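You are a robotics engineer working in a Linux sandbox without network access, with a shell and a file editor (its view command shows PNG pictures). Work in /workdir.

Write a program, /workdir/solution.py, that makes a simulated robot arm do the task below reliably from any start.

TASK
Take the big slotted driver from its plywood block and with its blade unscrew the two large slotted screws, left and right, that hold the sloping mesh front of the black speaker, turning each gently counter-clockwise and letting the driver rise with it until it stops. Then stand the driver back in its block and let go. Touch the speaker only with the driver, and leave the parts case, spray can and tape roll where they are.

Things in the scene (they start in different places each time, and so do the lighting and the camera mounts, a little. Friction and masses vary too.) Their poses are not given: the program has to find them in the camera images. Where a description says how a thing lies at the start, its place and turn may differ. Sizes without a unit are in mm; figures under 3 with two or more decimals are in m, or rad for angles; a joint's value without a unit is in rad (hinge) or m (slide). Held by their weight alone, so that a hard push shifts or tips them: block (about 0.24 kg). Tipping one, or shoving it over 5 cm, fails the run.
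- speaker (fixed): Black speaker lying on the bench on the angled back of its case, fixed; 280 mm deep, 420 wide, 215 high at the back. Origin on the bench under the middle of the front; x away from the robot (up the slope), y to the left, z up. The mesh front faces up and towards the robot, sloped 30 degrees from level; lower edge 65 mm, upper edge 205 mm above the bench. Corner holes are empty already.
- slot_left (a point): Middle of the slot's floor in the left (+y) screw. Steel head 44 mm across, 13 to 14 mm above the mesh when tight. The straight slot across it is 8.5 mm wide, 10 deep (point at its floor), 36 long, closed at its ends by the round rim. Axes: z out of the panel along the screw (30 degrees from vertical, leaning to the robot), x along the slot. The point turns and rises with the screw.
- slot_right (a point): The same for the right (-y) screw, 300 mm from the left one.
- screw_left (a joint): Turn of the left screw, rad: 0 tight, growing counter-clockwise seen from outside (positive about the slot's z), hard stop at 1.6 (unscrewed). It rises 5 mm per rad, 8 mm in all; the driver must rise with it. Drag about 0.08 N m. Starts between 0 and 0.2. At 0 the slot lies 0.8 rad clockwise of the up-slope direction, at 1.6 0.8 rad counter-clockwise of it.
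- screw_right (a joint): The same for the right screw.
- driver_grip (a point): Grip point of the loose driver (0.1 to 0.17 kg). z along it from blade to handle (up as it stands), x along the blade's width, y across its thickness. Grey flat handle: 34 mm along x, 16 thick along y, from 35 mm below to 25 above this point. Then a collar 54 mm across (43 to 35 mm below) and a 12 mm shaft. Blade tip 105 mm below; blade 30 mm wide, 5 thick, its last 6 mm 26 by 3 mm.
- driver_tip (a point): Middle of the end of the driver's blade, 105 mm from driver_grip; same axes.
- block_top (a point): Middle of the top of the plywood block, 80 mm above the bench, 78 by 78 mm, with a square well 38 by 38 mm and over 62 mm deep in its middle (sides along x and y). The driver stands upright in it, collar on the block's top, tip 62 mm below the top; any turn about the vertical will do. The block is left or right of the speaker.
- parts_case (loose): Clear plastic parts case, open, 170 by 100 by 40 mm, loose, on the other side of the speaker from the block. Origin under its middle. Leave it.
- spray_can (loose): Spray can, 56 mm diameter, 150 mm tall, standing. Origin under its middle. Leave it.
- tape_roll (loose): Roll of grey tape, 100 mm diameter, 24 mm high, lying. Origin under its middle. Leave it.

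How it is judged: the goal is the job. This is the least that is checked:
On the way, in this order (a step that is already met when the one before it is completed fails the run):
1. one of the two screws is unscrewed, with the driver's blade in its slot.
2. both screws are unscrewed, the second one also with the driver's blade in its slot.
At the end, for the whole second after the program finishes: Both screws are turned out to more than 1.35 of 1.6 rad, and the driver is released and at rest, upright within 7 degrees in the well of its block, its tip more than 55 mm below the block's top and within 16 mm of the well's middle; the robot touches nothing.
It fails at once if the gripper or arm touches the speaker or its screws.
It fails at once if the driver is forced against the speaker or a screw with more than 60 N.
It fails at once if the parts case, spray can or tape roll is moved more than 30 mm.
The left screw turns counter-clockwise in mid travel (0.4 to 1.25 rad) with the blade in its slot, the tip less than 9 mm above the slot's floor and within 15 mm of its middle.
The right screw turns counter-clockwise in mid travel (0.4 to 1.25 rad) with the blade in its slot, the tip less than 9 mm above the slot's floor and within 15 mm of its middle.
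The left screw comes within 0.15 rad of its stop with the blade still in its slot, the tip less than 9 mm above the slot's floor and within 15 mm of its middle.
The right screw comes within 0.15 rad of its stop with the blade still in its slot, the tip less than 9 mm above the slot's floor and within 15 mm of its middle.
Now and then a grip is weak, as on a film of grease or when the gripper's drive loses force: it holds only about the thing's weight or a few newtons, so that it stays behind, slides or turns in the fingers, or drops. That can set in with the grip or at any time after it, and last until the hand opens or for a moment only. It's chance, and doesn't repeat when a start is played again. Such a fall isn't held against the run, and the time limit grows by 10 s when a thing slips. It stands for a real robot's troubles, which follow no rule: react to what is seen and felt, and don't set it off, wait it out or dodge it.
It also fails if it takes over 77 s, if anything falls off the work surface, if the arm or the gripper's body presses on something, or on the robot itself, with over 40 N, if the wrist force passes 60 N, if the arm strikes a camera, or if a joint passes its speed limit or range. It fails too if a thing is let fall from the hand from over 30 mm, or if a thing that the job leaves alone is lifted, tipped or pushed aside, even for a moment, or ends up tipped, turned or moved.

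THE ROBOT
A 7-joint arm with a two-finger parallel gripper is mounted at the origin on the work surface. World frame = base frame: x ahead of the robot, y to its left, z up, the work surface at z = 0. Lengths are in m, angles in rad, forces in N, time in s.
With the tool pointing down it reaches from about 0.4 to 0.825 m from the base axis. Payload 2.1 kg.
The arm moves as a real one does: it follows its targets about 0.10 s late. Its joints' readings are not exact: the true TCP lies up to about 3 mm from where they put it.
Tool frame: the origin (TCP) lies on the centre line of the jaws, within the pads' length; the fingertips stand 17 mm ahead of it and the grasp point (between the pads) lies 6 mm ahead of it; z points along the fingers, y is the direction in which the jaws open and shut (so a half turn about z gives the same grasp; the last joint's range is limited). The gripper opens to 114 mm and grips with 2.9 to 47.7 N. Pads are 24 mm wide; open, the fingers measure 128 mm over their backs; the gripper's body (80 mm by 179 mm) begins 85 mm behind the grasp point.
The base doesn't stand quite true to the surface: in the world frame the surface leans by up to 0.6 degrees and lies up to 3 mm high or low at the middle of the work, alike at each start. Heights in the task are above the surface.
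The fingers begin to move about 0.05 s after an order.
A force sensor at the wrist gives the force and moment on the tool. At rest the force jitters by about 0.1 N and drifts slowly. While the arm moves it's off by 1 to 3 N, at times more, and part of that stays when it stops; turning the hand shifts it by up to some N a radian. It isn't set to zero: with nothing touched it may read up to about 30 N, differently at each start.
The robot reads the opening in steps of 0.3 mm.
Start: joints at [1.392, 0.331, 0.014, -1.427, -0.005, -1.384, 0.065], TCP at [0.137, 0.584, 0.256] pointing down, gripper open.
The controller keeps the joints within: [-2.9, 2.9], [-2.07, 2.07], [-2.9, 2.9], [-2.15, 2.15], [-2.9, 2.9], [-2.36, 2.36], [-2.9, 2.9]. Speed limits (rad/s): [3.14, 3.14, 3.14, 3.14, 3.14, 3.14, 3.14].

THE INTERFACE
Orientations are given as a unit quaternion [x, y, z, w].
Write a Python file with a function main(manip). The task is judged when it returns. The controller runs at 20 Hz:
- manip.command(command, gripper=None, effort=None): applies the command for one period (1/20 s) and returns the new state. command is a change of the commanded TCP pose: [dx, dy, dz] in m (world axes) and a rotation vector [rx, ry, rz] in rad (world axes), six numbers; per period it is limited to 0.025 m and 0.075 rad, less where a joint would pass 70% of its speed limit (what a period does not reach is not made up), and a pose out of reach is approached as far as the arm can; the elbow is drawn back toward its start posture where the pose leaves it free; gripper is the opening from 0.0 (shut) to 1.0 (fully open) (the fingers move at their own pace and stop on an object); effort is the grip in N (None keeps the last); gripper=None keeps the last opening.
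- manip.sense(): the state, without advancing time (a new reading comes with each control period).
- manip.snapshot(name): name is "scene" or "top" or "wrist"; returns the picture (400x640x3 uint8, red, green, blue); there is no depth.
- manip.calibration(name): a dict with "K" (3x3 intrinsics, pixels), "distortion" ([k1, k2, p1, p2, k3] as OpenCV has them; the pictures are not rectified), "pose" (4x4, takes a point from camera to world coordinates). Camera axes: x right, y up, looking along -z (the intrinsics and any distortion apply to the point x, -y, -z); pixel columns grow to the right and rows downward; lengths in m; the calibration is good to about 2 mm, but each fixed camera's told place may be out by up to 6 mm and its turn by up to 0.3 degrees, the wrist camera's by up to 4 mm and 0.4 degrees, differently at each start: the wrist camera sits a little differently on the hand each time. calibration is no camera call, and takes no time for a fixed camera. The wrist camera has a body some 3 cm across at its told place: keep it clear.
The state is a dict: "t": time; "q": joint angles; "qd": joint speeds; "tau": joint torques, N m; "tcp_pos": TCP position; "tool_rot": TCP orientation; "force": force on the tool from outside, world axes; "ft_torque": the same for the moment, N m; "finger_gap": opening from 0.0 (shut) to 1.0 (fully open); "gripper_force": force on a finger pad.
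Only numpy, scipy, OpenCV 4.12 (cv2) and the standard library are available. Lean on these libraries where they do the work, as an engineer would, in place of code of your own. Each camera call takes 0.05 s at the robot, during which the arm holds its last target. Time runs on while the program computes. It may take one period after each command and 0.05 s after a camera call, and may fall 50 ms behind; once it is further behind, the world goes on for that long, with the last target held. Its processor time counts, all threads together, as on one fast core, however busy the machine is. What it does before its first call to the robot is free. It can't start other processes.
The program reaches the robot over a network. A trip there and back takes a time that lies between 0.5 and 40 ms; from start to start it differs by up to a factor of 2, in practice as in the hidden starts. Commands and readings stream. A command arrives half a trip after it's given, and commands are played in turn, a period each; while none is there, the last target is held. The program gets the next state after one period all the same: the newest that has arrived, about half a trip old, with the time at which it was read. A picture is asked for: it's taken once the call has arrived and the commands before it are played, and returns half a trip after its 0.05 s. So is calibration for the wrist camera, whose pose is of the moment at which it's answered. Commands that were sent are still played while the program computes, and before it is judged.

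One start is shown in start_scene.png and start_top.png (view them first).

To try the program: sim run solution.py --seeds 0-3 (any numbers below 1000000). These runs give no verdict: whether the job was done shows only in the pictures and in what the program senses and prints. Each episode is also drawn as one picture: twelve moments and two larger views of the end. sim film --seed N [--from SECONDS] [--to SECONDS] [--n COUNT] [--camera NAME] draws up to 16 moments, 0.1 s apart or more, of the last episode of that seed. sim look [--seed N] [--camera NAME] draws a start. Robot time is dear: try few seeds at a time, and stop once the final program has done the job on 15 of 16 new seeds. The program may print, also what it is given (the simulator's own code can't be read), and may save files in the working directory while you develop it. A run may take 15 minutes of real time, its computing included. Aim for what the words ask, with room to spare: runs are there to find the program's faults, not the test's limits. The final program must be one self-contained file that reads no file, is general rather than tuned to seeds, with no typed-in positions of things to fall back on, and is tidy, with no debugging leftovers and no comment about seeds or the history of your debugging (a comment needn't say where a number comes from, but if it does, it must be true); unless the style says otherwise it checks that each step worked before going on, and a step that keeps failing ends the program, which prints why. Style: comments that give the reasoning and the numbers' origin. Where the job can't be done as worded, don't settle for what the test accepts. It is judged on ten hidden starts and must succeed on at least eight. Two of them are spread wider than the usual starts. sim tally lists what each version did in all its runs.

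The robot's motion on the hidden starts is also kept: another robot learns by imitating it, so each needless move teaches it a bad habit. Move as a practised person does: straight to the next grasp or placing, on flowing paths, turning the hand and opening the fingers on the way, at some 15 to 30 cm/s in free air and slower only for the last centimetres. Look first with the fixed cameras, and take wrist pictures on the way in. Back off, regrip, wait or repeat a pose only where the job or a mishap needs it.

View /workdir/start_scene.png

View /workdir/start_top.png

```bash
cd /workdir; ls -la; sim --help; sim run --help; sim look --help; sim film --help; nproc; python3 -c "import cv2,scipy;print(cv2.__version__,scipy.__version__)"
```

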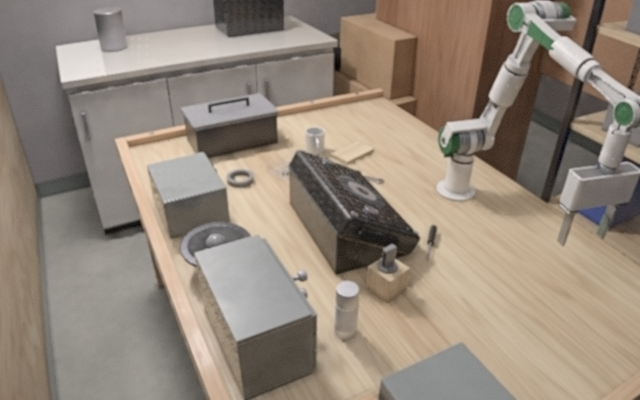

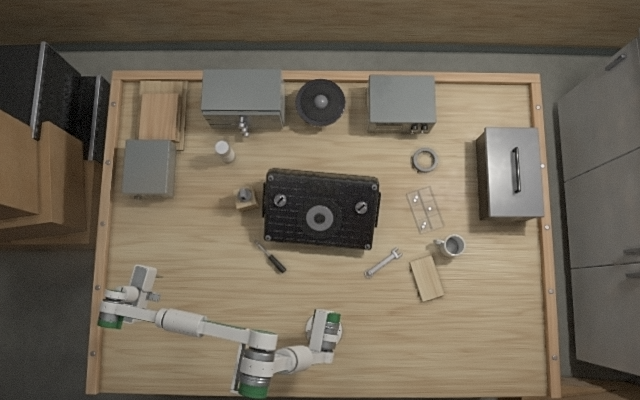

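```text
total 668
drwxr-xr-x  3 agent agent   4096 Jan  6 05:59 .
drwxr-xr-x 23 root  root    4096 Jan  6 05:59 ..
drwxr-xr-x  2 agent agent   4096 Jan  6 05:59 pics
-rw-r--r--  1 agent agent 326032 Jan  1  1970 start_scene.png
-rw-r--r--  1 agent agent 343936 Jan  1  1970 start_top.png
usage: sim [-h] {run,look,film,tally} ...

positional arguments:
  {run,look,film,tally}

options:
  -h, --help            show this help message and exit
usage: sim run [-h] [--seeds SEEDS] [--film] program

positional arguments:
  program

options:
  -h, --help     show this help message and exit
  --seeds SEEDS
  --film
usage: sim look [-h] [--seed SEED] [--camera CAMERA]

options:
  -h, --help       show this help message and exit
  --seed SEED
  --camera CAMERA
usage: sim film [-h] [--seed SEED] [--from START] [--to STOP] [--n N]
                [--camera CAMERA]

options:
  -h, --help       show this help message and exit
  --seed SEED
  --from START
  --to STOP
  --n N
  --camera CAMERA
4
4.12.0 1.16.1
```

```bash
cd /workdir; ls pics; for s in 1 2 3 4 5 6; do sim look --seed $s --camera top; done; sim look --seed 1 --camera wrist;  sim look --seed 1; sim tally; ls pics
```

```text
picture: /workdir/pics/look_1.png
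picture: /workdir/pics/look_2.png
picture: /workdir/pics/look_3.png
picture: /workdir/pics/look_4.png
picture: /workdir/pics/look_5.png
picture: /workdir/pics/look_6.png
picture: /workdir/pics/look_7.png
picture: /workdir/pics/look_8.png
no runs yet
look_1.png
look_2.png
look_3.png
look_4.png
look_5.png
look_6.png
look_7.png
look_8.png
```

```bash
cd /workdir; python3 -c "
import cv2,numpy as np
im=[cv2.imread(f'pics/look_{i}.png') for i in range(1,9)]
print([i.shape for i in im])
cv2.imwrite('m.png',np.vstack([np.hstack(im[i:i+2]) for i in range(0,8,2)]))"
```

View /workdir/m.png

```text
[(400, 640, 3), (400, 640, 3), (400, 640, 3), (400, 640, 3), (400, 640, 3), (400, 640, 3), (400, 640, 3), (400, 640, 3)]
```

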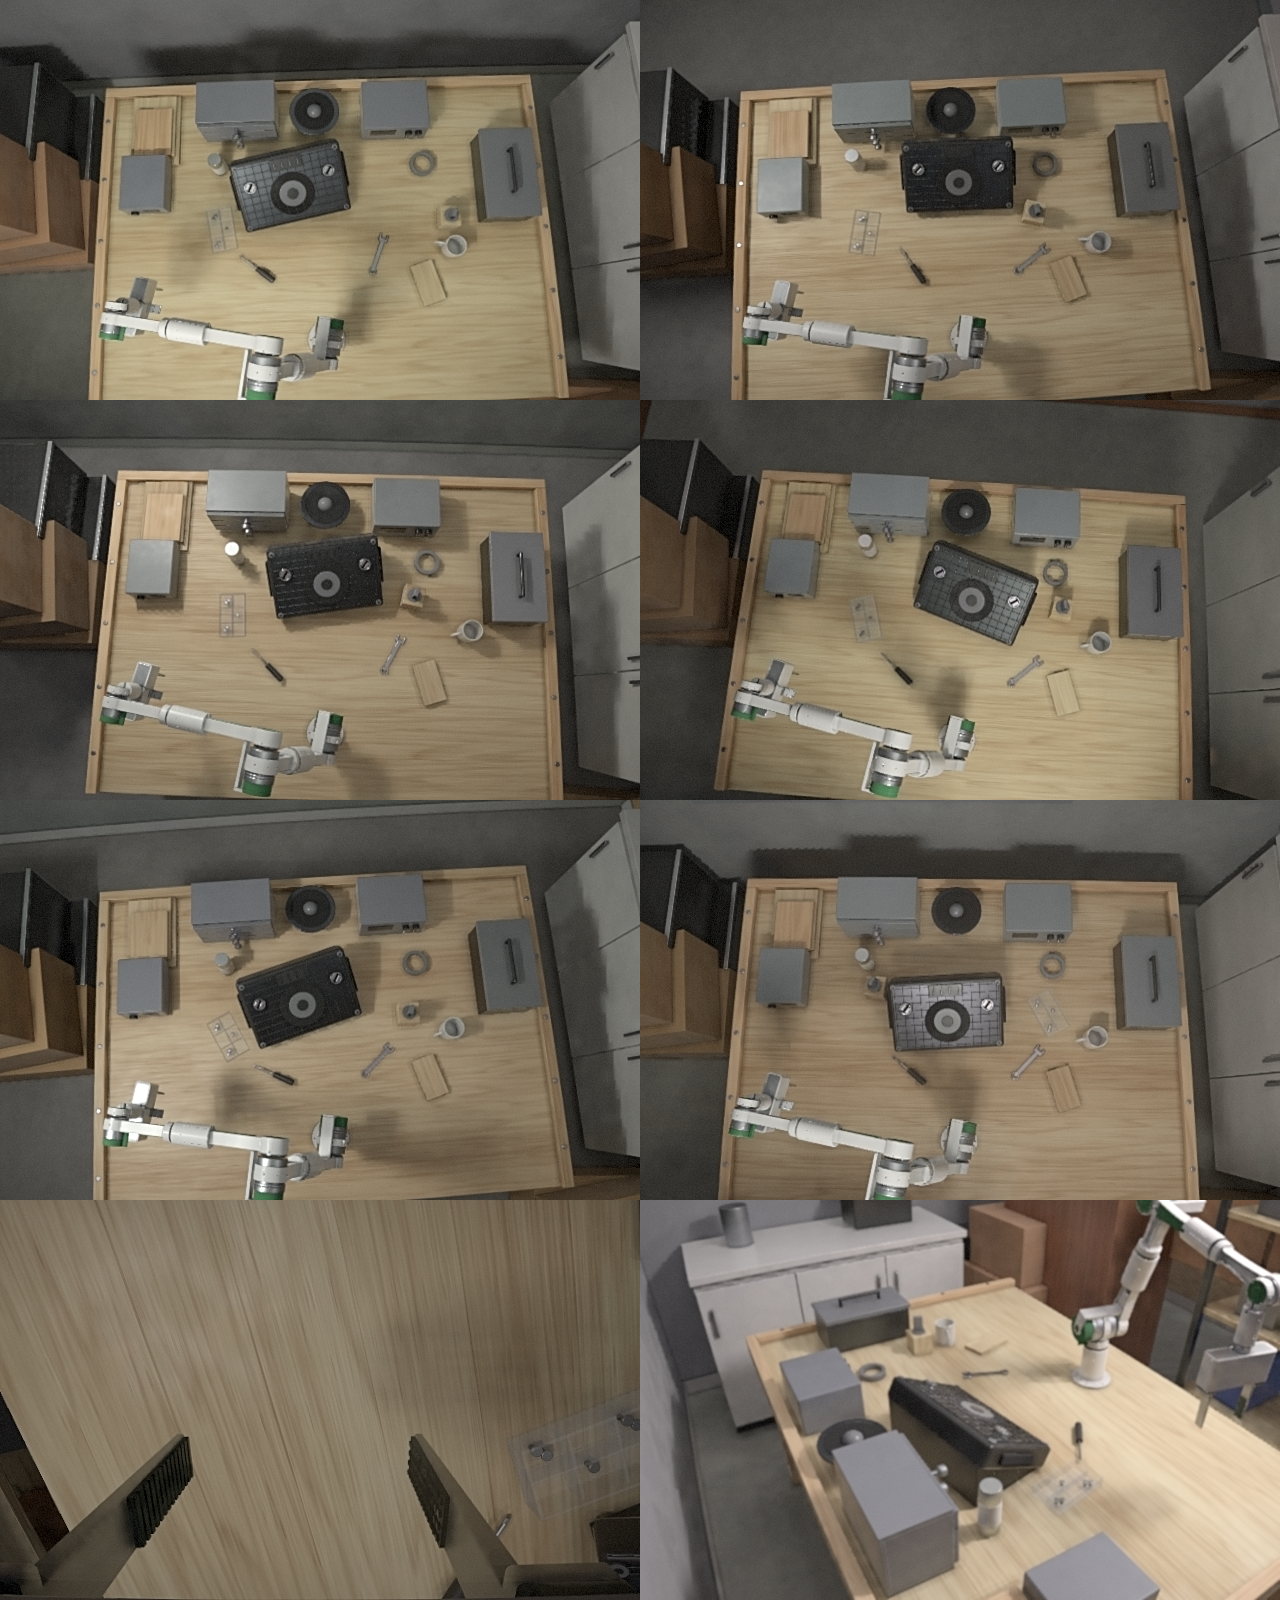

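```bash
cd /workdir; mkdir -p data; cat > grab.py <<'E'
import numpy as np, pickle, os, time
def main(m):
    d={'state':m.sense()}
    for n in ('top','scene','wrist'):
        d[n]=m.snapshot(n); d[n+'_cal']=m.calibration(n)
    d['top2']=m.snapshot('top')
    k=len([f for f in os.listdir('/workdir/data') if f.startswith('g')])
    pickle.dump(d,open(f'/workdir/data/g{k:02d}.pkl','wb'))
    print(k)
    if k==0:
        np.set_printoptions(precision=4,suppress=True)
        for a in d:
            if a.endswith('cal') or a=='state': print(a,d[a])
E
time sim run grab.py --seeds 0; ls data pics
```

```text
seed 0: ran (1.66 s)
  peaks (forces smoothed over 0.04 s; joint_speed as a share of its limit): {'wrist_N': 0.14, 'joint_speed': 0.0}
  printed:
    0
    state {'t': 0.0, 'q': array([ 1.391 ,  0.3306,  0.0172, -1.4273, -0.0047, -1.3804,  0.066 ]), 'qd': array([-0.0011, -0.0006, -0.0016,  0.0011, -0.008 ,  0.0015, -0.0016]), 'tau': array([  0.1082, -23.8017,  -0.7778,  12.5461,  -0.5044,   0.0027,
             0.0528]), 'tcp_pos': array([0.1359, 0.5857, 0.2554]), 'tool_rot': array([ 0.7832,  0.6218,  0.0009, -0.0015]), 'force': array([  4.18  ,   7.8947, -13.2148]), 'ft_torque': array([ 0.2042, -0.2554, -0.0893]), 'gripper_force': 0.0, 'finger_gap': 1.0000176149374669}
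    top_cal {'K': array([[508.8104,   0.    , 323.6749],
           [  0.    , 508.8104, 196.0965],
           [  0.    ,   0.    ,   1.    ]]), 'distortion': array([-0.0679,  0.    ,  0.    ,  0.    ,  0.    ]), 'pose': array([[-0.0183,  0.9772, -0.2116,  0.1268],
           [-0.9998, -0.0167,  0.009 ,  0.0047],
           [ 0.0053,  0.2117,  0.9773,  1.979 ],
           [ 0.    ,  0.    ,  0.    ,  1.    ]])}
    scene_cal {'K': array([[501.9484,   0.    , 327.8056],
           [  0.    , 501.9484, 195.8727],
           [  0.    ,   0.    ,   1.    ]]), 'distortion': array([-0.113,  0.   ,  0.   ,  0.   ,  0.   ]), 'pose': array([[-0.8746, -0.2763,  0.3983,  1.1385],
           [ 0.4848, -0.4997,  0.7179,  1.1304],
           [ 0.0007,  0.821 ,  0.571 ,  0.9981],
           [ 0.    ,  0.    ,  0.    ,  1.    ]])}
    wrist_cal {'K': array([[372.4046,   0.    , 327.4419],
           [  0.    , 372.4046, 192.4558],
           [  0.    ,   0.    ,   1.    ]]), 'distortion': array([-0.0362,  0.    ,  0.    ,  0.    ,  0.    ]), 'pose': array([[ 0.9739,  0.2176,  0.065 ,  0.1678],
           [-0.2271,  0.9354,  0.2712,  0.6651],
           [-0.0018, -0.2789,  0.9603,  0.4175],
           [ 0.    ,  0.    ,  0.    ,  1.    ]])}
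1 run
data:
g00.pkl

pics:
look_1.png
look_2.png
look_3.png
look_4.png
look_5.png
look_6.png
look_7.png
look_8.png

real	0m12.275s
user	0m0.054s
sys	0m0.021s
```

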